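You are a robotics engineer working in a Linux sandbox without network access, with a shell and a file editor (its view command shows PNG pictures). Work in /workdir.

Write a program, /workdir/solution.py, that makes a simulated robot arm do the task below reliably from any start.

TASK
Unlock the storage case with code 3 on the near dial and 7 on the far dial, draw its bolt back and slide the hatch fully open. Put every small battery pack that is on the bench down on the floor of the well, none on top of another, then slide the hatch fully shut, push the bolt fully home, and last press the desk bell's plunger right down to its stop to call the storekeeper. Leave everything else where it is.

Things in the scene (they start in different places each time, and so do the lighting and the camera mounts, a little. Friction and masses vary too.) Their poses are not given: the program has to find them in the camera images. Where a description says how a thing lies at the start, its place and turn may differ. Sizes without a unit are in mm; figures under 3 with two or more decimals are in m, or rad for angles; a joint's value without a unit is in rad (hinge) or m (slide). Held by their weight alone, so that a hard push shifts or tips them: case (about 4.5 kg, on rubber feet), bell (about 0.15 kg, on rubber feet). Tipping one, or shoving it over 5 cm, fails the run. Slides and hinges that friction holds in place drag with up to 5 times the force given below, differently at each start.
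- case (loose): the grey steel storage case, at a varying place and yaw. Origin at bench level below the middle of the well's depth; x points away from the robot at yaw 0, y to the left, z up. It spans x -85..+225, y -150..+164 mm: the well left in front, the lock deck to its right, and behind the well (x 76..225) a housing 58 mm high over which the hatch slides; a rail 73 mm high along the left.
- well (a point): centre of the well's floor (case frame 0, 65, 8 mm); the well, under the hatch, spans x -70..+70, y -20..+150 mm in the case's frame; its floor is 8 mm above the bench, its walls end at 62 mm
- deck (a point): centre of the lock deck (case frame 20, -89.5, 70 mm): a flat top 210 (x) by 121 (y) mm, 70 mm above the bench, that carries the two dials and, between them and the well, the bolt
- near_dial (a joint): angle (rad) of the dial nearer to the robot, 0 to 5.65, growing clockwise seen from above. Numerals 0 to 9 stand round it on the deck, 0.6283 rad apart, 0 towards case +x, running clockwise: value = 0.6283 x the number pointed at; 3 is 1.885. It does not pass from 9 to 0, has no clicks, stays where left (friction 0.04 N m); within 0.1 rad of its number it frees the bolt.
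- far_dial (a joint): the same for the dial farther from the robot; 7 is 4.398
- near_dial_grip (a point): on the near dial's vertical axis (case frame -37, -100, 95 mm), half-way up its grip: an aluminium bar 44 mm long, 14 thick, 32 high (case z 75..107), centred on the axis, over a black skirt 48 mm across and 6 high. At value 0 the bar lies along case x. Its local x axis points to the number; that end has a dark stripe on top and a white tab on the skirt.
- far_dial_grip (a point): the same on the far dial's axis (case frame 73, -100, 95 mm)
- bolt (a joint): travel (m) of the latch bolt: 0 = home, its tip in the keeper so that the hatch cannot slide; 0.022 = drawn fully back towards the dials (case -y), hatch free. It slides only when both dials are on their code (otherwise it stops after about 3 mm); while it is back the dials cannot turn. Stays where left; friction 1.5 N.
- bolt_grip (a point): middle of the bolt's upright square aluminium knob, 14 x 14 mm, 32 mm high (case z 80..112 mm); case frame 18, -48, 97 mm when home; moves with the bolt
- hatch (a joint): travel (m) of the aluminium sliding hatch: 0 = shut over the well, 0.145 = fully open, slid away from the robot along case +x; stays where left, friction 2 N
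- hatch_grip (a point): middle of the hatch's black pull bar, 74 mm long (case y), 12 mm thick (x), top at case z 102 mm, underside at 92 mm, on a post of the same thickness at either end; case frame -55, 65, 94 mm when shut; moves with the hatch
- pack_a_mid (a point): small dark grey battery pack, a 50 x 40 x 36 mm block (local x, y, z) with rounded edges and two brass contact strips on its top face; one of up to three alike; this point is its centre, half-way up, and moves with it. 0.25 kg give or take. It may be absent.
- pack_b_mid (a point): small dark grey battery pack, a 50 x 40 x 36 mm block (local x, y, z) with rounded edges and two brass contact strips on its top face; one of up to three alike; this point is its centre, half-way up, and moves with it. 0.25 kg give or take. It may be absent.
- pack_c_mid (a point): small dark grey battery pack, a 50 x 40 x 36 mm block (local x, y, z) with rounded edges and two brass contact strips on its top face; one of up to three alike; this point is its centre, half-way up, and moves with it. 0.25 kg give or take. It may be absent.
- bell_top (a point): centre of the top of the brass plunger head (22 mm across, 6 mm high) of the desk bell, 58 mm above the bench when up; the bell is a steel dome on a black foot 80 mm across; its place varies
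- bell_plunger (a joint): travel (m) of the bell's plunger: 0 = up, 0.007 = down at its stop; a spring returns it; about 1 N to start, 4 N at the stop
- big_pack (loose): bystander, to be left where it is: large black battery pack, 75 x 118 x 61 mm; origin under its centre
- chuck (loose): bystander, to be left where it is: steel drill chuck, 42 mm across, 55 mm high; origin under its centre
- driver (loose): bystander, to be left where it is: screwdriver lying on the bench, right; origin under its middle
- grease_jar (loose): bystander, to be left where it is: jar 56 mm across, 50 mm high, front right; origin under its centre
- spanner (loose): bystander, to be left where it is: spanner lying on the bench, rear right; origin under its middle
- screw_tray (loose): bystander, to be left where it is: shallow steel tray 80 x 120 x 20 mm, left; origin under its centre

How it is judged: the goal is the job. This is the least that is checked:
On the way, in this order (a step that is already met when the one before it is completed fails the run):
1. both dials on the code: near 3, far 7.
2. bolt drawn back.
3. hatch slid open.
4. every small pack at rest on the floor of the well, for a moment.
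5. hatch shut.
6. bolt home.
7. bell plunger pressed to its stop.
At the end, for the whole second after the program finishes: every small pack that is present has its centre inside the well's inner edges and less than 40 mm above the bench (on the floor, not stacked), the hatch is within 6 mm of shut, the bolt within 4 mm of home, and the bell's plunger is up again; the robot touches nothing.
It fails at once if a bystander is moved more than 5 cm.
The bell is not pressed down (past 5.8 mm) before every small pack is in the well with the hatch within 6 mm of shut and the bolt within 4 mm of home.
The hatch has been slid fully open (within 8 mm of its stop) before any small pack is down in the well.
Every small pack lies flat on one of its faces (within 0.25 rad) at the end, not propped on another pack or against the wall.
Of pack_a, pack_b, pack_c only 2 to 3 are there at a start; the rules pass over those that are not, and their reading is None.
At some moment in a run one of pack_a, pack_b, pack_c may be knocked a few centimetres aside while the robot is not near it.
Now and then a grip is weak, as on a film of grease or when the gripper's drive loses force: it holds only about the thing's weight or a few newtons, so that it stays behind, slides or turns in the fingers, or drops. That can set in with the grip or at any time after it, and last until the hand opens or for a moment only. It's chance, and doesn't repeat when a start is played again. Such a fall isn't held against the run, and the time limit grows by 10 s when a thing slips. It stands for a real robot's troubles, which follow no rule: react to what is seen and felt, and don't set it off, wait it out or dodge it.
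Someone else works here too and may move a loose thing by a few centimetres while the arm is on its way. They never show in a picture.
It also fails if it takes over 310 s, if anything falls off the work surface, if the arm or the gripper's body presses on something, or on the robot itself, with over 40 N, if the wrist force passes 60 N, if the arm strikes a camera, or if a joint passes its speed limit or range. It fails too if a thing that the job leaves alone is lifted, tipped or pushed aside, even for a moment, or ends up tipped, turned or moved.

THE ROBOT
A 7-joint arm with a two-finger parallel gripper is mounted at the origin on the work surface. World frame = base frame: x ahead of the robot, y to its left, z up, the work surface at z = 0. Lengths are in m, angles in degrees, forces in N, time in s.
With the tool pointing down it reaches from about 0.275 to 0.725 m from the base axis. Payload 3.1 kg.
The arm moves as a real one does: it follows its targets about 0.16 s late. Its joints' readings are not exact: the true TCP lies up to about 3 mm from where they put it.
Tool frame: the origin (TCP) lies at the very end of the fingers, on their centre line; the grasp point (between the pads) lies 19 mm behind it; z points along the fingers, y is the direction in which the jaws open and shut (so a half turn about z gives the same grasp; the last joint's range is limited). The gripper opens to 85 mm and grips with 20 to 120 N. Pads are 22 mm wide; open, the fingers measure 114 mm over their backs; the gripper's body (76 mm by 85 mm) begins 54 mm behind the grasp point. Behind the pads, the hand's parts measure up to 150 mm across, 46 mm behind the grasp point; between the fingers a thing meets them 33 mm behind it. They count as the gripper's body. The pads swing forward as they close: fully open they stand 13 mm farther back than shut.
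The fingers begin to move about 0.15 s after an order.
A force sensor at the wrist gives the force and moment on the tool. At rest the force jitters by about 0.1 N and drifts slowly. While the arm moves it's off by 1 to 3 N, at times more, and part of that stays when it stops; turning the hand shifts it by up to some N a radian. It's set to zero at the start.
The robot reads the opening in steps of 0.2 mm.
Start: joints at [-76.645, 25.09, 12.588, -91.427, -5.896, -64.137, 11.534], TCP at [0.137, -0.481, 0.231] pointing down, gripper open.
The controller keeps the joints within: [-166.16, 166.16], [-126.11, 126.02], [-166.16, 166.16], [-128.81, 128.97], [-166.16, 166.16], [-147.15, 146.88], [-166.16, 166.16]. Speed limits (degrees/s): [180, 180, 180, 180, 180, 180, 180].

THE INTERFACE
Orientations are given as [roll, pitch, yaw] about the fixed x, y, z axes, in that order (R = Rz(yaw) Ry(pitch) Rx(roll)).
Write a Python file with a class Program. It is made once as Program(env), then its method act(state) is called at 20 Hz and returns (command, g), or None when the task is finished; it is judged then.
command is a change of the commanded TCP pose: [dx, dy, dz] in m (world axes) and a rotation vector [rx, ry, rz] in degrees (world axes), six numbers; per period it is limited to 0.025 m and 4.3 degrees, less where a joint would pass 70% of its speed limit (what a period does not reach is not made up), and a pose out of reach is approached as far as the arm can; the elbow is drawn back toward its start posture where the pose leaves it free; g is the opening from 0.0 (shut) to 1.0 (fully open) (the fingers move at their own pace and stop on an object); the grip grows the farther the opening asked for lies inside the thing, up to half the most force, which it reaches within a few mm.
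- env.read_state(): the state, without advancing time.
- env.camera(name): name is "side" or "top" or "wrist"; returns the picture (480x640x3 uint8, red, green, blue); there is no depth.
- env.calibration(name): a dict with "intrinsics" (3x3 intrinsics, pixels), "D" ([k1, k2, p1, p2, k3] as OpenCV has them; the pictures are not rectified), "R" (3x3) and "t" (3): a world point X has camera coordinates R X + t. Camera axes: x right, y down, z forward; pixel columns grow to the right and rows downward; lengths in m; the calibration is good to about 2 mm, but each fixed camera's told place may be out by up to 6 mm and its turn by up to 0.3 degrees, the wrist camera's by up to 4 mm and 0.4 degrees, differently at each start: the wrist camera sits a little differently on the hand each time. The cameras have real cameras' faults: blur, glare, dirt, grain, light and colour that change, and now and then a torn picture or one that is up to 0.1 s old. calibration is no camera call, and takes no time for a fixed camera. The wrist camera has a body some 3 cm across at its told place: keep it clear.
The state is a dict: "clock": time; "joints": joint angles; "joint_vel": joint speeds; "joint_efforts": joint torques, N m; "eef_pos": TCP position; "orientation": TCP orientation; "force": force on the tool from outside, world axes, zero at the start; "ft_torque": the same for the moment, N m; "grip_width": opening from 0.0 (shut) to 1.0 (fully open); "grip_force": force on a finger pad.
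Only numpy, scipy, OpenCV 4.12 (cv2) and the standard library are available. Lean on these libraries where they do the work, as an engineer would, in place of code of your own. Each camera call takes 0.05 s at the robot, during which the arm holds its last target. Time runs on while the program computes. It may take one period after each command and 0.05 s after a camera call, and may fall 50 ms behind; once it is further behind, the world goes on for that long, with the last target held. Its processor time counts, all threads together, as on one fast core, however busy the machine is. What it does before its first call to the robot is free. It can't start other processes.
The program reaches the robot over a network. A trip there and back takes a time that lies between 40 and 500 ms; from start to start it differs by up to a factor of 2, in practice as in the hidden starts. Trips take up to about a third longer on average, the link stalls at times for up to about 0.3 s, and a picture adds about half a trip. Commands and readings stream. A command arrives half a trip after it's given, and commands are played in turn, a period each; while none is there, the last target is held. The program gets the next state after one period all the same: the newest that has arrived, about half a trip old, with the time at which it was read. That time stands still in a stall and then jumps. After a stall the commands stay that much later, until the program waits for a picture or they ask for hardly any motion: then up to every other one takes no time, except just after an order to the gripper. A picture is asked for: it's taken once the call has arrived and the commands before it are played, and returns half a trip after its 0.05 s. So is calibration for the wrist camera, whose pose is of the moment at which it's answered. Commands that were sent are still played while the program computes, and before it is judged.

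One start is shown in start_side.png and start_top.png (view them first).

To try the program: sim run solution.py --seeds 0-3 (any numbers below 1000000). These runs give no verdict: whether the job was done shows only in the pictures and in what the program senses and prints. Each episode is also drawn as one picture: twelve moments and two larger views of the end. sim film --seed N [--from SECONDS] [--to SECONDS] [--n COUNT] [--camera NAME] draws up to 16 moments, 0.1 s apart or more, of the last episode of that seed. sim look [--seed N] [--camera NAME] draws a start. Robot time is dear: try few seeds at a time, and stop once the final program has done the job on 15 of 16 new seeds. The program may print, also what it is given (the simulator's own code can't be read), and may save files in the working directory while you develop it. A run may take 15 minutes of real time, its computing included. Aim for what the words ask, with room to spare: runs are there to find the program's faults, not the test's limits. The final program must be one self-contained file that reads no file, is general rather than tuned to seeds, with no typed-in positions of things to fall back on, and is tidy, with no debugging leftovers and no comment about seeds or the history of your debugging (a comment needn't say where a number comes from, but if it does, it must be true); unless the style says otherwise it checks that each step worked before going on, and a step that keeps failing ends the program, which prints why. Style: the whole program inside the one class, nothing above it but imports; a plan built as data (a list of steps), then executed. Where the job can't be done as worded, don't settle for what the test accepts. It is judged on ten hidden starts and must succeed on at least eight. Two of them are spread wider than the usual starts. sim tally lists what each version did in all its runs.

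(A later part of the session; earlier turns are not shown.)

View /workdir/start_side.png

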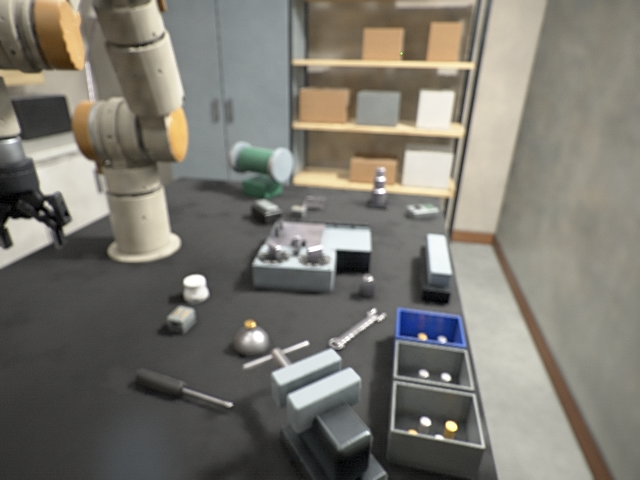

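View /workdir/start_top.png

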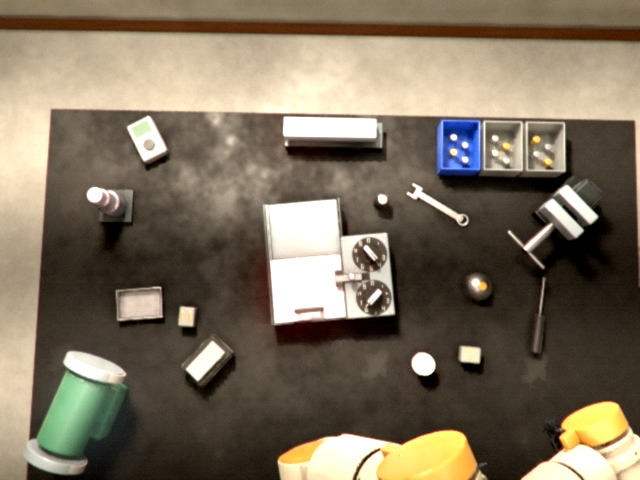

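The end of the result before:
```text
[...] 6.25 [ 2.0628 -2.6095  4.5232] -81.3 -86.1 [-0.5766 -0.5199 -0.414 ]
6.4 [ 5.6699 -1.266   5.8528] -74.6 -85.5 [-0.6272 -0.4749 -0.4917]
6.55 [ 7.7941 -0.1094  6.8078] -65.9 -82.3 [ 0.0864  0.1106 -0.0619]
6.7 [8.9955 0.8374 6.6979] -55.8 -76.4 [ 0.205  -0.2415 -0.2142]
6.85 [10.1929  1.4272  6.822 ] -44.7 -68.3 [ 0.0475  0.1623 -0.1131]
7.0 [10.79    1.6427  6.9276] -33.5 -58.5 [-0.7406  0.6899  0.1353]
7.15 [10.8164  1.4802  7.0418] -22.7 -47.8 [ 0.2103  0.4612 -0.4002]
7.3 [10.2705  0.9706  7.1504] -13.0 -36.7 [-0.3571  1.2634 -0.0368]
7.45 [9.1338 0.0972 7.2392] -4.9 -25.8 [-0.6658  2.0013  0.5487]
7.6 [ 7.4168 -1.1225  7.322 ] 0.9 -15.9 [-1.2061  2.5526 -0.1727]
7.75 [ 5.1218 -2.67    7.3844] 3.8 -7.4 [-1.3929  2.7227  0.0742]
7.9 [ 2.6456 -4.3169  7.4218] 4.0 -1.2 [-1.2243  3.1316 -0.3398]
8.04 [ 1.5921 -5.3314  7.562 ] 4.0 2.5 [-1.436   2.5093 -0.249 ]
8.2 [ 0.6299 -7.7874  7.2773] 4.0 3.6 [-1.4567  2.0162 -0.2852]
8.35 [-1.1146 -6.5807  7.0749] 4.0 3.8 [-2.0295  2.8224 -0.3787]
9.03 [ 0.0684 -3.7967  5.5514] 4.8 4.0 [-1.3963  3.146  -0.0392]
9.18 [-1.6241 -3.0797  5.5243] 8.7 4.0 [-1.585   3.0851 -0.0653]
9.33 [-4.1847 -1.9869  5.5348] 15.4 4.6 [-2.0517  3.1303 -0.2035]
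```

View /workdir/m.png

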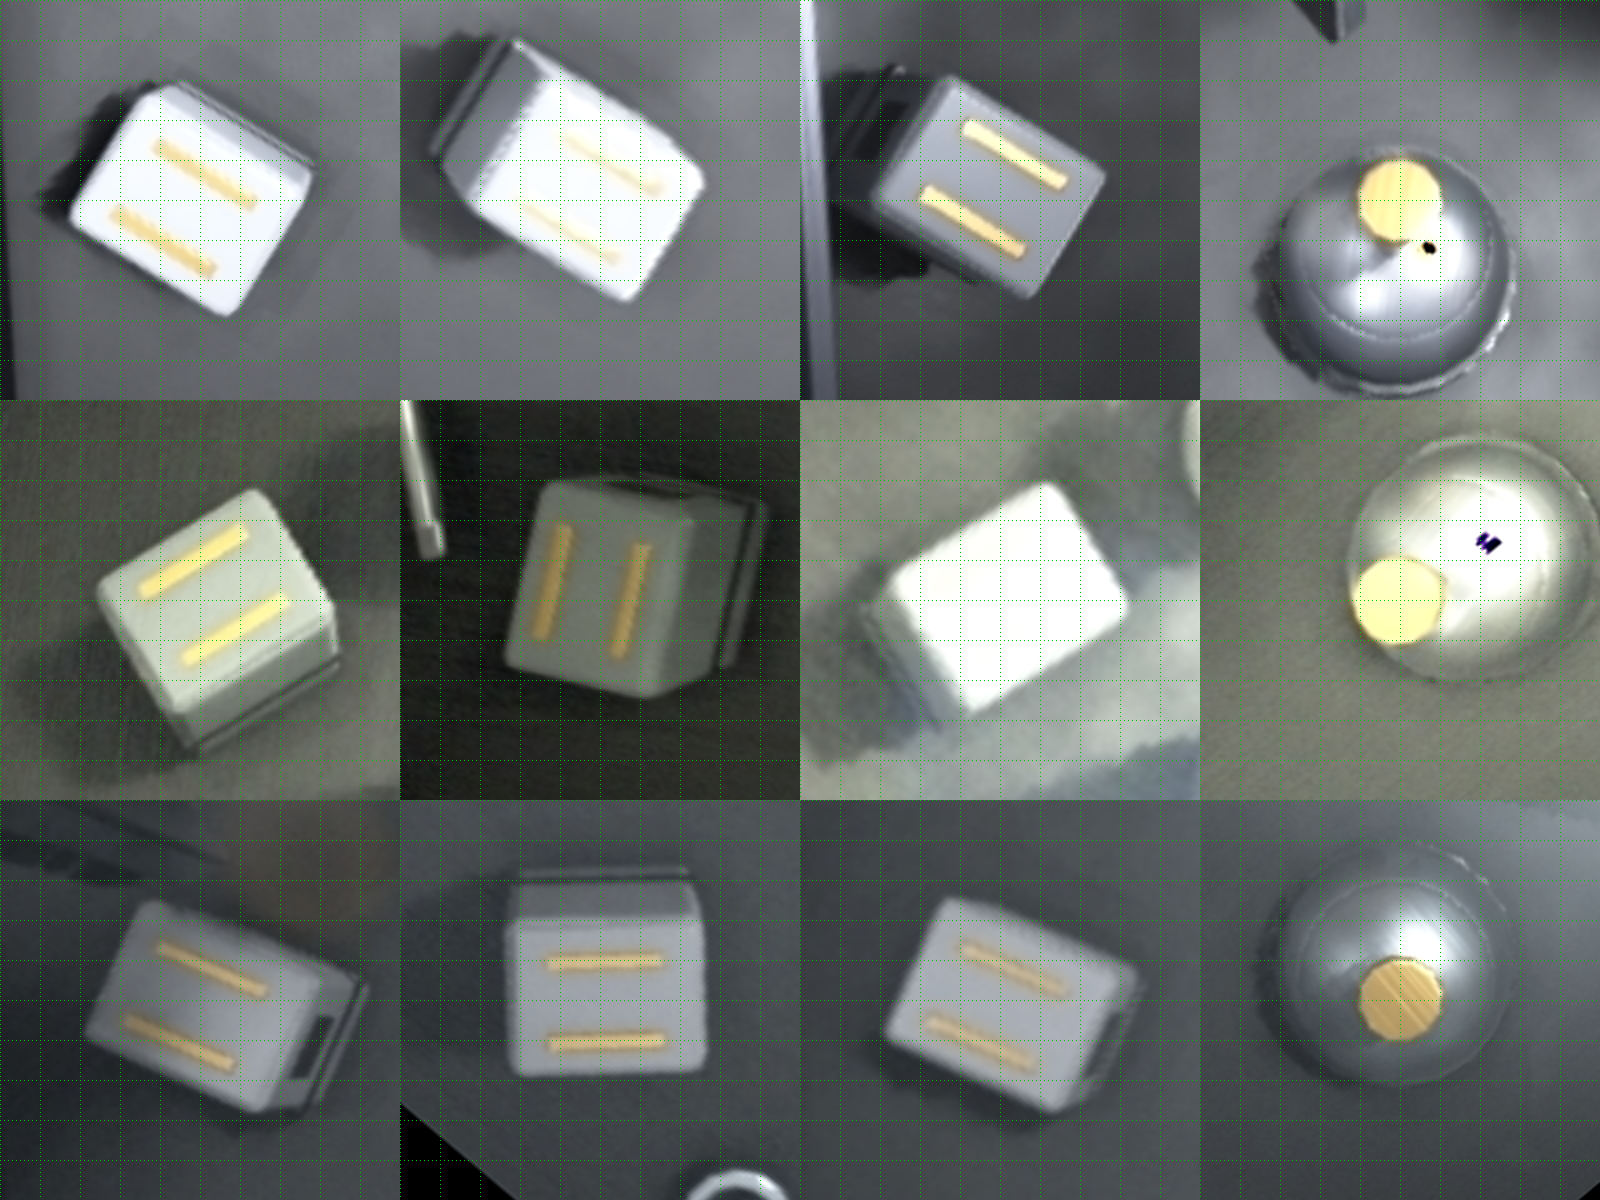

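```bash
cd /workdir; cat > solution.py <<'E'
import cv2
import numpy as np
from scipy import ndimage
from scipy.optimize import least_squares
from scipy.spatial import cKDTree
from scipy.spatial.transform import Rotation


class Program:
    """Unlocks the case, stores the battery packs in it, shuts it and rings the bell.

    Lengths are in m and angles in degrees. A frame is (x, y, yaw) on the bench and a
    pose of the downward-pointing hand is (x, y, z, yaw). Whatever moves the robot is a
    generator that yields one command per period.
    """

    class StepFailed(Exception):
        """A step's check showed that it did not work."""

    # Robot
    PERIOD = 0.05
    STROKE = 0.085
    REACH = (0.29, 0.73)
    YAW_RANGE = (-130, 155)  # about the hand's bearing from the base
    TRAVEL_Z = 0.15
    ATTEMPTS = 4

    # Case, in its own frame
    DIALS = np.array([[-0.037, -0.1], [0.073, -0.1]])
    DISC_RADIUS = 0.045  # the dark disc that carries a dial's numerals
    DECK_Z = 0.07
    WELL_X, WELL_Y, WELL_Z = (-0.07, 0.07), (-0.02, 0.15), 0.008
    SLIDES = {
        "bolt": dict(grip=(0.018, -0.048), z=0.094, axis=(0, -1), yaw=0, width=0.014),
        "hatch": dict(grip=(-0.055, 0.065), z=0.084, axis=(1, 0), yaw=-90, width=0.012),
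    }

    # Packs and bell
    PACK = (0.05, 0.04, 0.036)
    PACK_ON_SIDE = ((0.05, 0.036, 0.04), (0.04, 0.036, 0.05))
    BELL_Z = 0.058
    BELL_STROKE = 0.007

    def __init__(self, env):
        self.env = env
        self.lens = {name: env.calibration(name) for name in ("top", "wrist")}
        self.state = env.read_state()
        self.target = self.measured_pose()
        self.target_rotation = self.measured_rotation()
        self.opening = self.STROKE

        wrist, hand = self.lens["wrist"], self.target_rotation.as_matrix()
        self.mount_rotation = wrist["R"] @ hand
        self.mount_offset = hand.T @ (-wrist["R"].T @ wrist["t"] - self.target[:3])
        self.force_bias = np.zeros(2)  # the sensor's error that turns with the hand
        self.force_zero = np.zeros(3)

        self.case = None
        self.deck_views = []  # (view, case frame) since the hand last touched a dial
        self.travel = {"bolt": 0.0, "hatch": 0.0}
        self.pack_leads = []
        self.bell_leads = []
        self.stored = []

        # (name, action, arguments, steps to go back when it fails)
        plan = [
            ("find the case", self.find_case, (), 0),
            ("survey the bench", self.survey, ((-55, -25, 25, 55),), 0),
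            ("calibrate the wrist", self.calibrate_wrist, (), 0),
            ("set the near dial to 3", self.set_dial, (0, 3), 0),
            ("set the far dial to 7", self.set_dial, (1, 7), 0),
            ("draw the bolt", self.slide, ("bolt", 0.022), 2),
            ("open the hatch", self.slide, ("hatch", 0.145), 1),
            ("store the packs", self.store_packs, (), 0),
            ("shut the hatch", self.slide, ("hatch", 0.0), 0),
            ("push the bolt home", self.slide, ("bolt", 0.0), 1),
            ("ring the bell", self.ring_bell, (), 0),
        ]
        self.commands = self.execute(plan)

    def act(self, state):
        self.state = state
        return next(self.commands, None)

    def execute(self, plan):
        failures = [0] * len(plan)
        index = 0
        while index < len(plan):
            name, action, arguments, back = plan[index]
            try:
                yield from action(*arguments)
                index += 1
            except self.StepFailed as reason:
                failures[index] += 1
                if failures[index] == self.ATTEMPTS:
                    print(f"Giving up: could not {name}: {reason}.")
                    return
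                print(f"Trying again to {name}: {reason}.")
                index -= back
        print("Done: every step passed its check.")

    # ------------------------------------------------------------------ steps

    def find_case(self):
        """Matches the case's plan view against the overhead picture."""
        yield from self.hold(0.1)
        res, middle = 0.004, np.array([0.07, 0.0])
        bench = (np.mean(self.REACH), 0, 0)
        image = self.rectify(self.take_view("top"), "grey", bench, self.DECK_Z, 0.56, res)
        matches = []
        for yaw in range(-60, 61, 2):
            points = self.turn(self.grid(0.2, res), -yaw) + middle
            shape = ((self.box_distance(points, (0.07, 0.067, 0), (0.31, 0.193)) < 0)
                     | (self.box_distance(points, (0.02, -0.0895, 0), (0.21, 0.121)) < 0))
            for dial in self.DIALS:
                shape &= np.linalg.norm(points - dial, axis=-1) > self.DISC_RADIUS
            score, offset = self.peak(self.correlate(image, shape), res)
            matches.append((score, *(bench[:2] + offset - self.turn(middle, yaw)), yaw))
        score, *frame = max(matches)
        if score < 0.4:
            raise self.StepFailed("nothing in the overhead picture looks like it")
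        self.case = np.array(frame)

    def survey(self, bearings):
        """Sweeps the wrist camera over the bench and notes what may be a pack or the bell."""
        packs, bells = [], []
        if abs(self.bearing(self.target) - bearings[-1]) < abs(self.bearing(self.target) - bearings[0]):
            bearings = bearings[::-1]
        self.opening = self.STROKE
        sights = [(self.take_view("top"), (0.3, 0), 0.7)]
        for bearing in bearings:
            spot = self.turn((0.54, 0), bearing)
            sights.append(((yield from self.look_at(spot, bearing, 0.28)), spot, 0.33))
        for view, spot, radius in sights:
            packs += self.find_packs(view, spot, radius, 0.0, [self.PACK], 0.0025)
            bells += self.find_plungers(view, spot, radius, 0.002)
        self.pack_leads, self.bell_leads = self.merge(packs), self.merge(bells)

    def calibrate_wrist(self):
        """Views the deck from three sides: errors that turn with the hand are the wrist's."""
        yaws, places, heights, forces = [], [], [], []
        self.deck_views = []
        for side in (90, 0, -90):
            heights.append((yield from self.look_at_deck(self.case[2] + side)))
            yaws.append(self.target[3])
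            places.append(self.to_world(self.case, self.DIALS.mean(0)))
            forces.append(self.state["force"][:2])
        model = np.vstack([np.hstack([np.eye(2), self.turn(np.eye(2), yaw).T]) for yaw in yaws])
        solution = np.linalg.lstsq(model, np.ravel(places), rcond=None)[0]
        if np.abs(model @ solution - np.ravel(places)).max() > 0.0025:
            raise self.StepFailed("the views of the deck disagree")
        self.mount_offset -= np.array([solution[2], -solution[3], -np.mean(heights)])
        self.force_bias = np.linalg.lstsq(model, np.ravel(forces), rcond=None)[0][2:]

    def set_dial(self, dial, number):
        goal = 36.0 * number
        for strokes_left in (3, 2, 1, 0):
            angle = yield from self.read_dial(dial)
            if abs(angle - goal) < 3.0:
                return
            if strokes_left:
                yield from self.turn_dial(dial, angle, goal)
        raise self.StepFailed(f"it points at {angle / 36:.2f}")

    def slide(self, name, goal):
        """Takes a slide's grip between the pads and pushes it until its stop is felt."""
        part = self.SLIDES[name]
        yield from self.look_at_deck(self.case[2] + part["yaw"])
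        home = self.to_world(self.case, part["grip"])
        axis = self.turn(part["axis"], self.case[2])
        sense = 1 if goal else -1
        heading = np.append(sense * axis, 0)
        start = home + self.travel[name] * axis
        yaw = self.choose_yaw(start, self.case[2] + part["yaw"], 180)
        yield from self.grasp(start, part["z"], yaw, part["width"], 0.011)

        drag = [0.0]

        def blocked():
            drag.append(-self.force() @ heading)
            return drag[-1] > 22 or abs(self.width() - part["width"]) > 0.006

        stopped = False
        distance = abs(goal - self.travel[name]) - 0.003
        for length, speed in ((min(distance, 0.006), 0.006), (distance - 0.006, 0.05)):
            if length > 0 and not stopped:
                stopped = yield from self.probe(heading, length, speed, blocked)
        limit = np.clip(np.median(drag[-20:]), 2, 12) + 5
        if not stopped:
            stopped = yield from self.probe(heading, 0.009, 0.003, lambda: blocked() or drag[-1] > limit)
        slack = max(self.width() - part["width"], 0) / 2
        self.travel[name] = (self.measured_pose()[:2] - home) @ axis - sense * slack
        yield from self.release(part["width"] + 0.016)
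        if not stopped or slack > 0.0015 or sense * (goal - self.travel[name]) > 0.003:
            raise self.StepFailed(f"its stop was not felt; it stands at {1000 * self.travel[name]:.0f} mm")

    def store_packs(self):
        """Stores packs until all three are in, or a fresh survey finds no more."""
        dismissed, surveyed, mishaps = [], False, 0
        while len(self.stored) < 3:
            if not self.pack_leads:
                if surveyed:
                    break
                yield from self.survey((-65, -38, 0, 38, 65))
                surveyed = True
                continue
            spot = self.pack_leads.pop(0)
            if any(np.linalg.norm(spot - other) < 0.015 for other in dismissed):
                continue
            pack = yield from self.inspect_lead(spot)
            if pack is None:
                dismissed.append(spot)
                continue
            surveyed = False
            try:
                yield from self.store_pack(pack)
            except self.StepFailed as reason:
                print(f"Looking for the pack again: {reason}.")
                mishaps += 1
                if mishaps > self.ATTEMPTS:
                    raise
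                self.pack_leads.insert(0, self.target[:2].copy())
        if len(self.stored) < 2:
            raise self.StepFailed(f"only {len(self.stored)} found")

    def ring_bell(self):
        spot = yield from self.locate_bell()
        yaw = self.target[3]
        self.opening = 0.0
        yield from self.move([(*spot, self.BELL_Z + 0.03, yaw)])
        yield from self.set_opening(0.0)
        yield from self.move([(*spot, self.BELL_Z + 0.005, yaw)], 0.06)
        yield from self.tare()
        pressed = yield from self.probe((0, 0, -1), 0.018, 0.003, lambda: self.force()[2] > 7)
        depth = self.BELL_Z - self.measured_pose()[2]
        yield from self.hold(0.3)
        yield from self.rise()
        if not pressed or depth < self.BELL_STROKE - 0.004:
            raise self.StepFailed("the plunger's stop was not felt")

    # ------------------------------------------------------------ parts of steps

    def look_at_deck(self, yaw):
        """Updates the case's frame; returns how much too high the deck appears."""
        for swing, z in ((0, self.TRAVEL_Z), (35, 0.17), (-35, 0.19)):
            view = yield from self.look_at(self.to_world(self.case, self.DIALS.mean(0)), yaw + swing, z)
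            fit = self.fit_deck(view)
            if fit is not None:
                self.case = fit[:3]
                self.deck_views.append((view, fit))
                return fit[3]
        raise self.StepFailed("the lock deck cannot be made out")

    def read_dial(self, dial):
        """Adds views of the deck until one direction of the dial stands out."""
        angles = np.arange(-18, 342, 0.5)
        for _ in range(4):
            if self.deck_views:
                score = sum(self.score_dial(view, fit, dial, angles) for view, fit in self.deck_views)
                angle = angles[score.argmax()]
                rival = score[np.abs(self.wrap(angles - angle)) > 25].max()
                if score.max() > max(2 * rival, 0.4):
                    return angle
            yield from self.look_at_deck(self.target[3] - np.copysign(60, self.target[3]))
        raise self.StepFailed("its pointer cannot be made out")

    def turn_dial(self, dial, angle, goal):
        """Turns a dial towards the goal, as far as the last joint allows in one grip."""
        spot = self.to_world(self.case, self.DIALS[dial])
        low, high = self.yaw_limits(spot)
        strokes = [(yaw, np.clip(yaw + angle - goal, low, high))
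                   for yaw in self.yaw_options(spot, self.case[2] - angle, 180)]
        start, end = min(strokes, key=lambda s: (-round(abs(s[1] - s[0])), abs(s[0] - self.target[3])))
        self.deck_views = []
        yield from self.grasp(spot, 0.085, start, 0.014, 0.012)
        yaws = self.trajectory([(*self.target[:3], end)], 0.1, 55)[:, 3]
        for yaw in np.pad(yaws, (0, 8), "edge"):
            give = 4e-6 * np.clip(self.force()[:2], -25, 25)  # keeps the hand on the dial's axis
            yield self.command((*(self.target[:2] + give), self.target[2], yaw))
        yield from self.release(0.036)

    def inspect_lead(self, spot):
        """Looks closely at a place on the bench; returns the pack there, if there is one."""
        self.opening = self.STROKE
        yaw = self.bearing(spot) - 45
        for radius in (0.09, 0.03):
            view = yield from self.look_at(spot, yaw, self.TRAVEL_Z)
            found = [pack for pack in self.find_packs(view, spot, radius, 0.0, [self.PACK, *self.PACK_ON_SIDE], 0.0015)
                     if self.on_bench(pack["spot"])]
            if not found:
                return None
            pack = self.refine_pack(view, found[0])
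            if pack["strips"] > 0.6 or pack["outline"] > 0.6:
                return pack
            spot, yaw = pack["spot"], yaw + 45
        return None

    def store_pack(self, pack):
        yaw, across, along = self.choose_grip(pack)
        view = yield from self.look_at(pack["spot"], yaw, pack["floor"] + 0.13)
        found = self.find_packs(view, pack["spot"], 0.012, pack["floor"], [pack["size"]], 0.0015)
        if not found:
            raise self.StepFailed("it has moved")
        pack = self.refine_pack(view, found[0])
        yaw += self.wrap(pack["yaw"] - yaw, 90)
        grip_height = pack["size"][2] - 0.023
        yield from self.grasp(pack["spot"], pack["floor"] + grip_height, yaw, across, 0.007)

        def dropped():
            return self.width() < across - 0.008

        def carry(poses, speed):
            if (yield from self.move(poses, speed, dropped)):
                yield from self.release(across)
                raise self.StepFailed("it slipped out of the fingers")

        # The way leads round the front of the case, clear of the lock and the stored packs.
        z, well_yaw = grip_height + 0.09, self.case[2] - 90
        x, y = self.to_frame(self.case, pack["spot"])
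        gate = self.to_world(self.case, (-0.13, 0.0))
        corner = self.to_world(self.case, (-0.13, np.clip(y, -0.21, 0.1)))
        share = np.linalg.norm(gate - corner) / (np.linalg.norm(gate - corner) + np.linalg.norm(corner - pack["spot"]))
        yield from carry([(*pack["spot"], z, yaw)], 0.12)
        yield from carry([(*corner, z, well_yaw + share * (yaw - well_yaw)), (*gate, z, well_yaw)], 0.22)
        fit = self.fit_deck(self.take_view("wrist"))
        if fit is not None and np.linalg.norm(fit[:2] - self.case[:2]) > 0.008:
            self.case = fit[:3]

        slot, well_yaw = self.to_world(self.case, self.choose_slot(along)), self.case[2] - 90
        down = self.WELL_Z + grip_height
        front = self.to_world(self.case, (-0.11, self.to_frame(self.case, slot)[1]))
        yield from carry([(*front, z, well_yaw), (*slot, z, well_yaw)], 0.18)
        yield from carry([(*slot, down + 0.026, well_yaw)], 0.09)
        yield from carry([(*slot, down + 0.004 + self.sag_in_hand(pack, grip_height), well_yaw)], 0.05)
        yield from self.tare()
        yield from self.probe((0, 0, -1), self.target[2] - down + 0.004, 0.004, lambda: self.force()[2] > 2)
        yield from self.release(across + 0.01)
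        view = yield from self.look_at(self.to_world(self.case, (0, 0.065)), well_yaw, self.TRAVEL_Z)
        found = self.find_packs(view, slot, 0.02, self.WELL_Z, [pack["size"]], 0.0015)
        self.stored.append(dict(pack, spot=slot, yaw=well_yaw + pack["yaw"] - yaw, floor=self.WELL_Z))

    def locate_bell(self):
        """Returns the plunger's place once two close views agree on it."""
        self.opening = self.STROKE
        for spot in self.bell_leads[:3]:
            seen = []
            for swing, lead in ((0, 0.06), (0, 0.02), (50, 0.1), (-50, 0.02)):
                view = yield from self.look_at(spot, self.bearing(spot) + swing, 0.14, lead)
                for plunger in self.find_plungers(view, spot, 0.08, 0.0007)[:1]:
                    for other in seen:
                        if np.linalg.norm(plunger["spot"] - other) < 0.004:
                            return (plunger["spot"] + other) / 2
                    seen.append(plunger["spot"])
        yield from self.survey((-65, -38, 0, 38, 65))
        raise self.StepFailed("it is not to be seen")

    def choose_grip(self, pack):
        """Returns the hand's yaw and the pack's size across and along the pads.

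        A grip on the ends takes less room in the well, so it wins unless it is cramped.
        """
        obstacles = cKDTree(self.find_clutter(pack))
        options = []
        for turn, across, along, bonus in ((90, *pack["size"][:2], 0.003), (0, *pack["size"][1::-1], 0)):
            hand = (*pack["spot"], pack["yaw"] + turn)
            corners = np.array([(a, b) for a in (-1, 0, 1) for b in (-1, 1)])
            tips = self.to_world(hand, corners * (0.011, across / 2 + 0.022))
            knuckles = self.to_world(hand, corners * (0.018, across / 2 + 0.043))
            room = min(obstacles.query(tips)[0].min(), self.case_distance(knuckles).min(), 0.012)
            yaw = min(self.yaw_options(pack["spot"], hand[2], 180), key=lambda a: abs(a - self.case[2] + 60))
            options.append((room + bonus, yaw, across, along))
        return max(options)[1:]

    def choose_slot(self, length):
        """Returns a place in the row across the well, at one end of its widest free stretch."""
        edges = list(self.WELL_Y)
        for pack in self.stored:
            ys = self.to_frame(self.case, self.pack_corners(pack))[:, 1]
            edges += [ys.min(), ys.max()]
        low, high = max(np.reshape(sorted(edges), (-1, 2)), key=np.ptp)
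        gap = 0.011 if length < 0.045 else 0.006
        if len(self.stored) == 2:
            return 0.0, (low + high) / 2
        return 0.0, (high - gap - length / 2 if high == self.WELL_Y[1] else low + gap + length / 2)

    # ----------------------------------------------------------------- motion

    def command(self, pose):
        pose = np.array(pose, float)
        rotation = Rotation.from_euler("xyz", (180, 0, pose[3]), degrees=True)
        change = np.r_[pose[:3] - self.target[:3], (rotation * self.target_rotation.inv()).as_rotvec(degrees=True)]
        self.target, self.target_rotation = pose, rotation
        return change, self.opening / self.STROKE

    def hold(self, seconds):
        for _ in range(round(seconds / self.PERIOD)):
            yield self.command(self.target)

    def trajectory(self, poses, speed, yaw_speed=75):
        """One pose per period through the given ones, eased and kept clear of the base."""
        path = [self.target]
        for pose in np.array(poses, float):
            change = pose - path[-1]
            last_joint = change[3] - self.bearing(pose) + self.bearing(path[-1])
            seconds = max(np.linalg.norm(change[:3]) / speed, abs(change[3]) / yaw_speed, abs(last_joint) / 100)
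            path += list(np.linspace(path[-1], pose, int(seconds / self.PERIOD) + 2)[1:])
        path = np.array(path)
        radii = np.linalg.norm(path[:, :2], axis=1, keepdims=True)
        path[:, :2] *= np.maximum(1, min(self.REACH[0], radii[0, 0], radii[-1, 0]) / radii)
        window = np.hanning(9)
        path = np.pad(path, ((2, 3), (0, 0)), "edge")
        return ndimage.convolve1d(path, window / window.sum(), axis=0, mode="nearest")

    def move(self, poses, speed=0.3, abort=lambda: False):
        """Moves through free space and comes to rest at the last pose; True if aborted."""
        goal = np.array(poses[-1], float)
        for _ in range(3):
            for pose in self.trajectory(poses, speed):
                if abort():
                    return True
                yield self.command(pose)
            sent = self.state["clock"]
            while self.state["clock"] < sent + 2.0:
                yield self.command(self.target)
                if np.abs(self.state["joint_vel"]).max() < 1.0:
                    tilt = (self.measured_rotation() * self.target_rotation.inv()).magnitude()
                    if np.linalg.norm(self.state["eef_pos"] - goal[:3]) < 0.0015 and tilt < 0.007:
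                        return abort()
                    if self.state["clock"] > sent + 1.1:
                        break
            # The controller's target is not where it was thought to be.
            self.target, self.target_rotation = self.measured_pose(), self.measured_rotation()
            poses = [goal]
        return abort()

    def probe(self, heading, distance, speed, felt):
        """Moves straight on until something is felt, and stays where it was; True if so."""
        goal = self.target + np.append(heading, 0) * distance
        for pose in np.pad(self.trajectory([goal], speed), ((0, 7), (0, 0)), "edge"):
            if felt():
                overshoot = (self.target[:3] - self.state["eef_pos"]) @ heading
                yield self.command(self.target - np.append(heading, 0) * overshoot)
                return True
            yield self.command(pose)
        return False

    def rise(self):
        yield from self.move([(*self.target[:2], max(self.target[2], 0.13), self.target[3])], 0.15)

    def look_at(self, spot, yaw, z, lead=0.06):
        """Returns a wrist view in which the spot lies `lead` ahead of the fingers."""
        yaw = np.clip(yaw, *self.yaw_limits(spot))
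        place = spot - self.turn((lead, 0), yaw)
        radius = np.linalg.norm(place)
        yield from self.move([(*(place * np.clip(radius, self.REACH[0], self.REACH[1] - 0.03) / radius), z, yaw)])
        return self.take_view("wrist")

    def set_opening(self, opening):
        self.opening = opening
        ordered = since = self.state["clock"]
        width = self.width()
        while self.state["clock"] < min(max(ordered + 0.6, since + 0.2), ordered + 2.5):
            yield self.command(self.target)
            if abs(self.width() - width) > 0.0005:
                width, since = self.width(), self.state["clock"]

    def grasp(self, spot, z, yaw, width, play):
        """Comes down over a thing with `play` on either side of it and grips it."""
        self.opening = width + 2 * play
        yield from self.move([(*spot, self.target[2], yaw), (*spot, z + 0.05, yaw)], 0.2)
        yield from self.tare()
        if (yield from self.probe((0, 0, -1), 0.05, 0.04, lambda: self.force()[2] > 6)):
            yield from self.rise()
            raise self.StepFailed("the fingers met something on the way down")
        yield from self.tare()
        yield from self.set_opening(max(width - 0.02, 0))
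        found = self.width()
        if abs(found - width) > 0.005:
            yield from self.release(width + 2 * play)
            raise self.StepFailed(f"the fingers closed to {1000 * found:.0f} mm, not {1000 * width:.0f} mm")

    def release(self, opening):
        yield from self.set_opening(max(opening, self.width()))
        yield from self.rise()

    def yaw_limits(self, spot):
        return self.bearing(spot) + np.array(self.YAW_RANGE)

    def yaw_options(self, spot, yaw, symmetry):
        low, high = self.yaw_limits(spot)
        return np.arange(low + (yaw - low) % symmetry, high, symmetry)

    def choose_yaw(self, spot, yaw, symmetry):
        return min(self.yaw_options(spot, yaw, symmetry), key=lambda option: abs(option - self.target[3]))

    # ---------------------------------------------------------------- sensing

    def measured_pose(self):
        position = self.state["eef_pos"]
        middle = self.yaw_limits(position).mean()
        return np.append(position, middle + self.wrap(self.state["orientation"][2] - middle))

    def measured_rotation(self):
        return Rotation.from_euler("xyz", self.state["orientation"], degrees=True)

    def width(self):
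        return self.state["grip_width"] * self.STROKE

    def force(self):
        bias = np.append(self.turn(self.force_bias, self.state["orientation"][2]), 0)
        return self.state["force"] - bias - self.force_zero

    def tare(self):
        readings = []
        for _ in range(3):
            yield self.command(self.target)
            readings.append(self.force())
        self.force_zero = self.force_zero + np.mean(readings, axis=0)

    def take_view(self, name):
        """A picture as brightness and yellowness, with its 3 x 4 projection matrix."""
        lens = self.lens[name]
        image = self.env.camera(name)
        self.state = self.env.read_state()
        rotation, shift = lens["R"], lens["t"]
        if name == "wrist":
            hand = self.measured_rotation().as_matrix()
            rotation = self.mount_rotation @ hand.T
            shift = -rotation @ (self.state["eef_pos"] + hand @ self.mount_offset)
        image = cv2.undistort(image, lens["intrinsics"], lens["D"])
        return self.make_view(image, lens["intrinsics"] @ np.c_[rotation, shift])

    # ----------------------------------------------------------------- vision

    @staticmethod
    def make_view(image, projection):
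        red, green, blue = cv2.split(image.astype(np.float32))
        grey = (red + green + blue) / 3
        return dict(grey=grey, yellow=((red + green) / 2 - blue) / (grey + 30), projection=projection)

    @staticmethod
    def project(view, points, z):
        matrix = view["projection"]
        pixels = points @ matrix[:, :2].T + z * matrix[:, 2] + matrix[:, 3]
        return pixels[..., :2] / pixels[..., 2:]

    @staticmethod
    def unproject(view, pixels, z):
        matrix = view["projection"]
        plane = np.c_[matrix[:, :2], z * matrix[:, 2] + matrix[:, 3]]
        return cv2.perspectiveTransform(pixels[None], np.linalg.inv(plane))[0]

    def sample(self, view, points, z, channel="grey"):
        pixels = self.project(view, points, z).astype(np.float32)
        return cv2.remap(view[channel], pixels, None, cv2.INTER_CUBIC, borderMode=cv2.BORDER_REPLICATE)

    def rectify(self, view, channel, frame, z, half, res):
        """The picture laid out on the plane at height z, at the frame's grid(half, res)."""
        n = round(half / res)
        rows, columns = self.turn(np.eye(2) * res, frame[2])
        corner = frame[:2] - n * (rows + columns)
        plane = np.vstack([np.c_[columns, rows, corner], (0, 0, z), (0, 0, 1)])
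        return cv2.warpPerspective(view[channel], view["projection"] @ plane, (2 * n + 1, 2 * n + 1),
                                   flags=cv2.INTER_LINEAR | cv2.WARP_INVERSE_MAP, borderMode=cv2.BORDER_REPLICATE)

    @staticmethod
    def correlate(image, template, noise=1.0):
        """Normalised correlation about each pixel; contrast below `noise` scores little."""
        template = template.astype(np.float32)
        template = (template - template.mean()) / (template.std() * template.size)
        size = template.shape[::-1]
        variance = cv2.blur(image * image, size) - cv2.blur(image, size) ** 2
        return cv2.filter2D(image, -1, template) / np.sqrt(np.maximum(variance, 0) + noise ** 2)

    @staticmethod
    def edge_normals(image, noise):
        """The gradient's direction as (x, y) images, fading out for steps below `noise`."""
        image = cv2.GaussianBlur(image, (0, 0), 0.7)
        x, y = (cv2.Sobel(image, -1, *order, scale=0.25) for order in ((0, 1), (1, 0)))
        length = np.sqrt(x * x + y * y + noise ** 2)
        return x / length, y / length

    @staticmethod
    def peak(score, res):
        index = np.unravel_index(score.argmax(), score.shape)
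        return score[index], (np.array(index) - len(score) // 2) * res

    @staticmethod
    def peaks(score, threshold):
        return np.argwhere((score > threshold) & (score == cv2.dilate(score, np.ones((9, 9)))))

    @staticmethod
    def strongest(finds):
        """The finds, best first, without those that overlap a better one."""
        kept = []
        for find in sorted(finds, key=lambda find: -find["score"]):
            if all(np.linalg.norm(find["spot"] - other["spot"]) > 0.033 for other in kept):
                kept.append(find)
        return kept

    def merge(self, finds):
        """The places on the bench that the finds point to, the best supported first."""
        def support(spot):
            return sum(find["score"] for find in finds if np.linalg.norm(find["spot"] - spot) < 0.02)

        spots = [find["spot"] for find in self.strongest(finds) if self.on_bench(find["spot"])]
        return sorted(spots, key=support, reverse=True)

    def fit_deck(self, view):
        """Fits the rims of the dials' discs; returns (x, y, yaw, height error) or None."""
        res, middle = 0.002, self.DIALS.mean(0)
        around = (*self.to_world(self.case, middle), self.case[2])
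        normals = self.edge_normals(self.rectify(view, "grey", around, self.DECK_Z, 0.18, res), 8)
        cells = self.grid(0.05, res)
        ring = np.abs(np.linalg.norm(cells, axis=-1) - self.DISC_RADIUS) < res
        discs = sum(cv2.filter2D(normals[i], -1, ring * cells[..., i]) for i in (0, 1))
        pairs = []
        for yaw in range(-24, 25, 2):
            arm = np.round(self.turn(self.DIALS[1] - middle, yaw) / res).astype(int)
            score, offset = self.peak(np.minimum(np.roll(discs, arm, (0, 1)), np.roll(discs, -arm, (0, 1))), res)
            pairs.append((score, *self.to_world(around, offset - self.turn(middle, yaw)), around[2] + yaw, 0.0))
        fit = np.array(max(pairs)[1:])

        def misfit(guess):
            return np.concatenate([
                np.linalg.norm(self.unproject(view, rim, self.DECK_Z + guess[3]) - centre, axis=1) - self.DISC_RADIUS
                for rim, centre in zip(rims, self.to_world(guess, self.DIALS))]) / 0.0004

        spokes = np.array([self.turn((1, 0), angle) for angle in range(0, 360, 4)])
        for span in (0.005, 0.0025):
            radii = self.DISC_RADIUS + np.arange(-span, span, 0.00025)
            rims = []
            for centre in self.to_world(fit, self.DIALS):
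                points = centre + spokes[:, None] * radii[:, None]
                slope = ndimage.gaussian_filter1d(self.sample(view, points, self.DECK_Z + fit[3]), 2, order=1)
                rims.append(self.project(view, points[np.arange(len(spokes)), slope.argmax(1)], self.DECK_Z + fit[3]))
            fit = least_squares(misfit, fit, loss="cauchy", x_scale=(0.001, 0.001, 0.5, 0.001)).x
        return fit if np.mean(np.abs(misfit(fit)) < 1.5) > 0.6 and abs(fit[3]) < 0.01 else None

    def score_dial(self, view, fit, dial, angles):
        """How well the dark stripe and the white tab show at each of the dial's angles."""
        centre = self.to_world(fit, self.DIALS[dial])
        ahead = np.array([self.turn((1, 0), fit[2] - angle) for angle in angles])[:, None]

        def line(start, end, side, z):
            points = centre + ahead * np.linspace(start, end, 12)[:, None] + self.turn(ahead, 90) * side
            return self.sample(view, points, z + fit[3])

        left, stripe, right = (line(0.003, 0.018, side, 0.107) for side in (0.0035, 0, -0.0035))
        score = (np.minimum(left, right) - stripe).mean(1).clip(0)
        left, tab, right = (line(0.024, 0.029, side, 0.076) for side in (0.004, 0, -0.004))
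        score += (tab - np.maximum(left, right)).mean(1).clip(0)
        contrast = np.median(line(0.047, 0.049, 0, self.DECK_Z) - line(0.042, 0.043, 0, self.DECK_Z))
        return ndimage.gaussian_filter1d(score, 4, mode="wrap") / max(contrast, 20)

    def score_pack(self, view, frame, floor, size, radius, res, noise):
        """Maps of how well a pack's outline and strips show, turned as the frame is."""
        half, z = radius + 0.03, floor + size[2]
        normals = self.edge_normals(self.rectify(view, "grey", frame, z - 0.001, half, res), noise)
        sides = []
        for axis, normal in enumerate(normals):
            run = round((size[1 - axis] - 0.008) / res) | 1
            square = normal * normal
            edge = np.abs(cv2.blur(normal * square * square, (1, run) if axis else (run, 1)))
            reach = round((size[axis] - 0.001) / 2 / res)
            sides += [np.roll(edge, reach, axis), np.roll(edge, -reach, axis)]
        outline = (np.minimum.reduce(sides) + sum(sides) / 4) / 2
        if size != self.PACK:
            return outline, np.zeros_like(outline)
        x, y = (np.abs(self.grid(extent, res)[0, :, 1]) for extent in (0.02, 0.016))
        pattern = np.outer(np.clip((0.015 - x) / 0.003 + 0.5, 0, 1), np.exp(-((y - 0.01) / 0.003) ** 2))
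        return outline, self.correlate(self.rectify(view, "yellow", frame, z, half, res), pattern, 0.015)

    def find_packs(self, view, spot, radius, floor, sizes, res, yaws=range(0, 180, 9), noise=6):
        """What looks like a pack lying at height `floor` within `radius` of a spot, best first."""
        finds = []
        for size in sizes:
            for yaw in yaws:
                frame = (*spot, yaw)
                outline, strips = self.score_pack(view, frame, floor, size, radius, res, noise)
                score = outline + 2 * np.maximum(strips - 0.4, 0)
                for index in self.peaks(score, 0.55):
                    offset, index = (index - len(score) // 2) * res, tuple(index)
                    if np.linalg.norm(offset) < radius:
                        finds.append(dict(spot=self.to_world(frame, offset), yaw=yaw, size=size, floor=floor, view=view,
                                          score=score[index], outline=outline[index], strips=strips[index]))
        return self.strongest(finds)

    def refine_pack(self, view, pack):
        yaws = pack["yaw"] + np.arange(-7, 8)
        finds = self.find_packs(view, pack["spot"], 0.005, pack["floor"], [pack["size"]], 0.0005, yaws, 3)
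        return finds[0] if finds else pack

    def sag_in_hand(self, pack, grip_height):
        """How far the held pack may have slid down: its strips then seem to shift ahead."""
        view, hand = self.take_view("wrist"), self.measured_pose()
        finds = self.find_packs(view, hand[:2], 0.016, hand[2] - grip_height, [pack["size"]], 0.0007,
                                (hand[3], hand[3] + 90))
        if not finds or finds[0]["strips"] < 0.6:
            return 0.022
        return np.clip(1.8 * self.turn(finds[0]["spot"] - hand[:2], -hand[3])[0], 0, 0.022)

    def find_clutter(self, pack):
        """Points round a pack at which sharp edges show something brighter than the bench."""
        frame, res = (*pack["spot"], pack["yaw"]), 0.0015
        image = self.rectify(pack["view"], "grey", frame, 0.035, 0.08, res)
        cells = self.grid(0.08, res)
        outside = self.box_distance(cells, (0, 0, 0), pack["size"][:2]) > 0.008
        sharp = np.hypot(*self.edge_normals(image, 20)) > 0.7
        bright = cv2.dilate(image, np.ones((3, 3))) > 1.25 * np.median(image[outside]) + 15
        return self.to_world(frame, cells[outside & sharp & bright])

    def find_plungers(self, view, spot, radius, res):
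        """Brass discs of the plunger's size within `radius` of a spot, best first."""
        image = self.rectify(view, "yellow", (*spot, 0), self.BELL_Z, radius, res)
        score = self.correlate(image, np.linalg.norm(self.grid(0.017, res), axis=-1) < 0.011, 0.06)
        return self.strongest([dict(spot=spot + (index - len(score) // 2) * res, score=score[tuple(index)])
                               for index in self.peaks(score, 0.55)])

    # --------------------------------------------------------------- geometry

    @staticmethod
    def wrap(angle, period=360):
        return (angle + period / 2) % period - period / 2

    @staticmethod
    def bearing(point):
        return np.degrees(np.arctan2(point[1], point[0]))

    @staticmethod
    def turn(points, angle):
        cos, sin = np.cos(np.radians(angle)), np.sin(np.radians(angle))
        return np.asarray(points) @ np.array([[cos, sin], [-sin, cos]])

    @staticmethod
    def grid(half, res):
        """A square of (x, y) points about the origin, x along the first index."""
        steps = np.arange(-round(half / res), round(half / res) + 1) * res
        return np.stack(np.meshgrid(steps, steps, indexing="ij"), axis=-1)

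    def to_world(self, frame, points):
        return self.turn(points, frame[2]) + frame[:2]

    def to_frame(self, frame, points):
        return self.turn(np.asarray(points) - frame[:2], -frame[2])

    def box_distance(self, points, frame, size):
        """How far points lie outside a rectangle's sides; negative inside it."""
        return (np.abs(self.to_frame(frame, points)) - np.array(size) / 2).max(axis=-1)

    def case_distance(self, points):
        points = self.to_frame(self.case, points)
        return np.minimum(self.box_distance(points, (0.07, 0.067, 0), (0.31, 0.193)),
                          self.box_distance(points, (0.02, -0.0895, 0), (0.21, 0.121)))

    def on_bench(self, spot):
        return self.case_distance(spot) > 0.012 and spot[0] > 0 and 0.24 < np.linalg.norm(spot) < self.REACH[1] + 0.02

    def pack_corners(self, pack):
        corners = np.array([(1, 1), (1, -1), (-1, -1), (-1, 1)]) * pack["size"][:2] / 2
        return self.to_world((*pack["spot"], pack["yaw"]), corners)
E
cat > harness.txt <<'E'

import pickle, os, time
Base=Program
class Program(Base):
    def __init__(s,env):
        np.set_printoptions(precision=4,suppress=True,linewidth=200)
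        s.L=[];s.V=[];s.E=[]
        for n in 'find_case survey calibrate_wrist set_dial slide store_packs ring_bell look_at_deck read_dial turn_dial inspect_lead store_pack locate_bell probe grasp check_well recover'.split():
            if hasattr(s,n): setattr(s,n,s.wg(n,getattr(s,n)))
        for n in 'fit_deck choose_grip choose_slot sag_in_hand merge find_packs find_plungers'.split():
            if hasattr(s,n): setattr(s,n,s.wf(n,getattr(s,n)))
        super().__init__(env)
    def f(s,x):
        if isinstance(x,dict): return 'V' if 'grey' in x else '{'+' '.join(k[:3]+'='+s.f(v) for k,v in x.items() if k!='view')+'}'
        if isinstance(x,(list,tuple)): return '['+' '.join(s.f(v) for v in x)+']'
        if isinstance(x,(float,np.floating)): return '%.4g'%x
        if callable(x): return ''
        return str(x) if np.size(x)<7 else '..'
    def ev(s,t): s.E.append('%6.1f v%-2d %s'%(s.state['clock'],len(s.V)-1,t))
    def wg(s,n,g):
        def w(*a,**k):
            i=len(s.L)
            try: r=yield from g(*a,**k)
            except Base.StepFailed as e: s.ev('FAIL %s %s'%(n,e));raise
            F=max([np.linalg.norm(l[3]) for l in s.L[i:]]+[0])
            s.ev('%s%s -> %s F%.1f w%.1f %s'%(n,s.f(a),s.f(r),F,s.width()*1e3,{'slide':s.f(s.travel),'calibrate_wrist':s.f([s.mount_offset,s.force_bias]),'probe':s.measured_pose()}.get(n,'')));return r
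        return w
    def wf(s,n,g):
        def w(*a,**k):
            r=g(*a,**k);s.ev('   %s -> %s'%(n,s.f(r)));return r
        return w
    def make_view(s,im,P):
        s.V.append(dict(im=im,P=P,t=s.state['clock'],case=s.case,pose=s.measured_pose()));return Base.make_view(im,P)
    def act(s,st):
        try: r=super().act(st)
        except Exception:
            import traceback;traceback.print_exc();print(traceback.format_exc());r=None
        r=s.tamper(r)
        s.L.append((st,s.target,s.opening,s.force()))
        if r is None or (np.linalg.norm(s.force())>38 and st['clock']>getattr(s,'ls',0)+5) or (st['clock']>305 and getattr(s,'ls',0)<305):
            s.ls=st['clock']
            nm='data/r_%06d'%(abs(s.lens['top']['t'].sum())*1e8%1e6);print('LOG',nm)
            pickle.dump(dict(L=s.L,V=s.V),open(nm+'.pkl','wb'));open(nm+'.txt','w').write('\n'.join(s.E)+'\n')
        return r
    def tamper(s,r): return r
E
cat > go.sh <<'E'
#!/bin/bash
# go.sh seeds [extra harness]
cat solution.py harness.txt $2 > dbg.py; sim run dbg.py --seeds $1 | tee last.txt
awk '/^seed [0-9]+:/{s=$2;sub(":","",s)} /LOG/{print s,$2}' last.txt | sort -u | while read s n; do mv $n.pkl data/s$s.pkl; mv $n.txt data/s$s.txt; done
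E
chmod +x go.sh
cat > off.py <<'E'
import pickle,glob,time,cv2,numpy as np
from solution import Program
np.set_printoptions(precision=4,suppress=True,linewidth=200)
p=Program.__new__(Program)
def fm(L): return ' '.join('(%.3f %.3f %d o%.2f s%.2f)'%(*k['spot'],k['yaw'],k['outline'],k['strips']) if 'yaw' in k else '(%.3f %.3f %.2f)'%(*k['spot'],k['score']) for k in L)
if __name__=='__main__':
  for fn in sorted(glob.glob('data/p1*')):
    d=pickle.load(open(fn,'rb'));print(fn);V=[p.make_view(v['im'],v['intrinsics']@np.c_[v['R'],v['t']]) for v in d['shots']]
    p.take_view=lambda n:V[0];p.hold=lambda t:[];list(p.find_case());print(p.case)
    for v in V[4:10]:
        t=time.time();f=p.fit_deck(v);o=[]
        if f is not None:
            for k in (0,1):
                a=np.arange(-18,342,.5);s=p.score_dial(v,f,k,a);o+=[a[s.argmax()],s.max(),s[abs(p.wrap(a-a[s.argmax()]))>25].max()]
        print(f,np.array(o),round(time.time()-t,2))
    for v,c,r in((V[0],(.3,0),.7),(V[4],(.42,-.36),.33),(V[10],(.42,.36),.33),(V[11],(.42,.36),.33)):
        t=time.time();print(fm([k for k in p.find_packs(v,c,r,0,[p.PACK],.0025) if p.on_bench(k['spot'])]),'| bell',fm([k for k in p.find_plungers(v,c,r,.002) if p.on_bench(k['spot'])]),round(time.time()-t,2))
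E
python3 off.py
```

```text
data/p1_452_113.pkl
[0.4522 0.1151 4.    ]
None [] 0.03
[ 0.4517  0.1124  3.294  -0.004 ] [279.5      0.6181   0.2056 170.5      2.0383   0.0372] 0.03
[ 0.4505  0.1127  3.3813 -0.0049] [280.5      2.8297   0.41   170.5      3.1372   0.43  ] 0.03
[ 0.4511  0.112   3.4041 -0.0035] [280.       2.8515   0.0954 170.5      2.4413   0.0313] 0.03
[ 0.4518  0.112   3.3483 -0.0034] [280.       2.8886   0.1171 171.       2.5028   0.0906] 0.03
[ 0.4524  0.1112  2.9941 -0.0011] [279.5      2.7212   0.5501 172.       2.4058   0.28  ] 0.03
(0.594 -0.254 54 o0.90 s0.82) (0.524 0.346 63 o0.91 s-0.00) (0.132 -0.629 126 o0.60 s-0.17) (0.318 -0.330 0 o0.59 s0.25) | bell  0.41
(0.588 -0.256 54 o0.92 s0.83) | bell  0.14
(0.523 0.344 54 o0.91 s0.89) (0.229 0.320 36 o0.91 s0.02) (0.382 0.394 99 o0.64 s0.11) | bell (0.378 0.398 0.74) 0.14
(0.523 0.341 63 o0.87 s0.91) (0.387 0.397 27 o0.65 s0.02) | bell (0.380 0.398 0.81) 0.16
data/p1_480_-86.pkl
[ 0.4807 -0.0863 -8.    ]
None [] 0.03
[ 0.4754 -0.0885 -8.2667 -0.0004] [238.       0.5071   0.0824 150.       2.243    0.0458] 0.03
[ 0.4755 -0.0897 -8.2599 -0.0003] [239.       1.7243   0.4765 149.5      2.7361   0.2035] 0.03
[ 0.4779 -0.0911 -8.1735 -0.0001] [239.       2.3573   0.3944 150.       1.7292   0.4525] 0.03
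[ 0.4784 -0.0914 -8.1657  0.0002] [239.5      2.5317   0.4264 150.5      2.0443   0.5566] 0.03
[ 0.4757 -0.0916 -8.3131 -0.0002] [239.       2.8646   0.1367 151.       2.0497   0.1857] 0.03
(0.349 -0.284 117 o0.90 s0.79) (0.575 -0.407 162 o0.89 s0.78) (0.524 0.485 117 o0.86 s0.45) (0.127 -0.608 126 o0.63 s-0.11) (0.515 0.304 126 o0.57 s0.14) | bell (0.524 0.300 0.74) 0.39
(0.570 -0.409 162 o0.90 s0.90) (0.342 -0.287 126 o0.94 s0.14) (0.317 -0.252 27 o0.63 s0.01) | bell  0.16
(0.514 0.478 117 o0.95 s0.80) (0.505 0.301 108 o0.67 s-0.02) | bell (0.516 0.294 0.72) 0.16
(0.514 0.478 117 o0.96 s0.73) (0.263 0.411 99 o0.62 s-0.10) (0.510 0.300 90 o0.56 s0.06) (0.401 0.494 9 o0.56 s-0.14) | bell (0.516 0.294 0.71) 0.16
data/p1_548_26.pkl
[0.5482 0.0271 4.    ]
[ 0.5401  0.0226  4.7894 -0.001 ] [266.5      0.9934   0.1487 189.       1.8029   0.2905] 0.03
[ 0.5389  0.0228  4.6579 -0.    ] [267.5      2.4564   1.5687 189.       2.8426   0.0546] 0.03
[ 0.5417  0.0217  4.7238 -0.0013] [267.       3.0017   1.2235 189.5      3.4957   0.2342] 0.03
[ 0.5425  0.0244  4.7748 -0.0003] [267.       3.0961   0.2527 190.       3.2923   0.0829] 0.03
[ 0.5434  0.0242  4.7015 -0.0002] [267.       3.2319   0.1859 190.       3.2472   0.1468] 0.03
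[0.5428 0.02   4.454  0.0011] [267.       5.5056   2.0488 190.5      3.4512   0.4854] 0.02
(0.461 0.266 63 o0.94 s0.00) (0.607 -0.375 90 o0.89 s0.01) (0.138 -0.606 126 o0.60 s-0.05) (0.012 0.390 0 o0.10 s0.65) (0.655 0.225 171 o0.19 s0.60) (0.050 -0.393 81 o0.14 s0.62) (0.371 -0.581 117 o0.04 s0.67) (0.078 0.540 126 o0.19 s0.58) | bell (0.248 0.528 0.71) (0.700 -0.118 0.65) (0.064 -0.420 0.65) (0.496 -0.420 0.64) (0.634 -0.130 0.63) (0.148 -0.624 0.62) (0.226 0.502 0.61) (0.316 0.440 0.60) (0.674 -0.142 0.59) (0.594 -0.226 0.58) (0.220 -0.536 0.57) (0.114 -0.458 0.57) (0.020 0.330 0.56) (0.312 0.530 0.55) 0.38
(0.600 -0.383 90 o0.92 s0.98) | bell  0.15
(0.454 0.261 63 o0.92 s0.91) (0.225 0.393 90 o0.70 s0.00) | bell (0.508 0.402 0.84) 0.14
(0.456 0.260 63 o0.88 s0.95) | bell (0.508 0.400 0.89) 0.15
```

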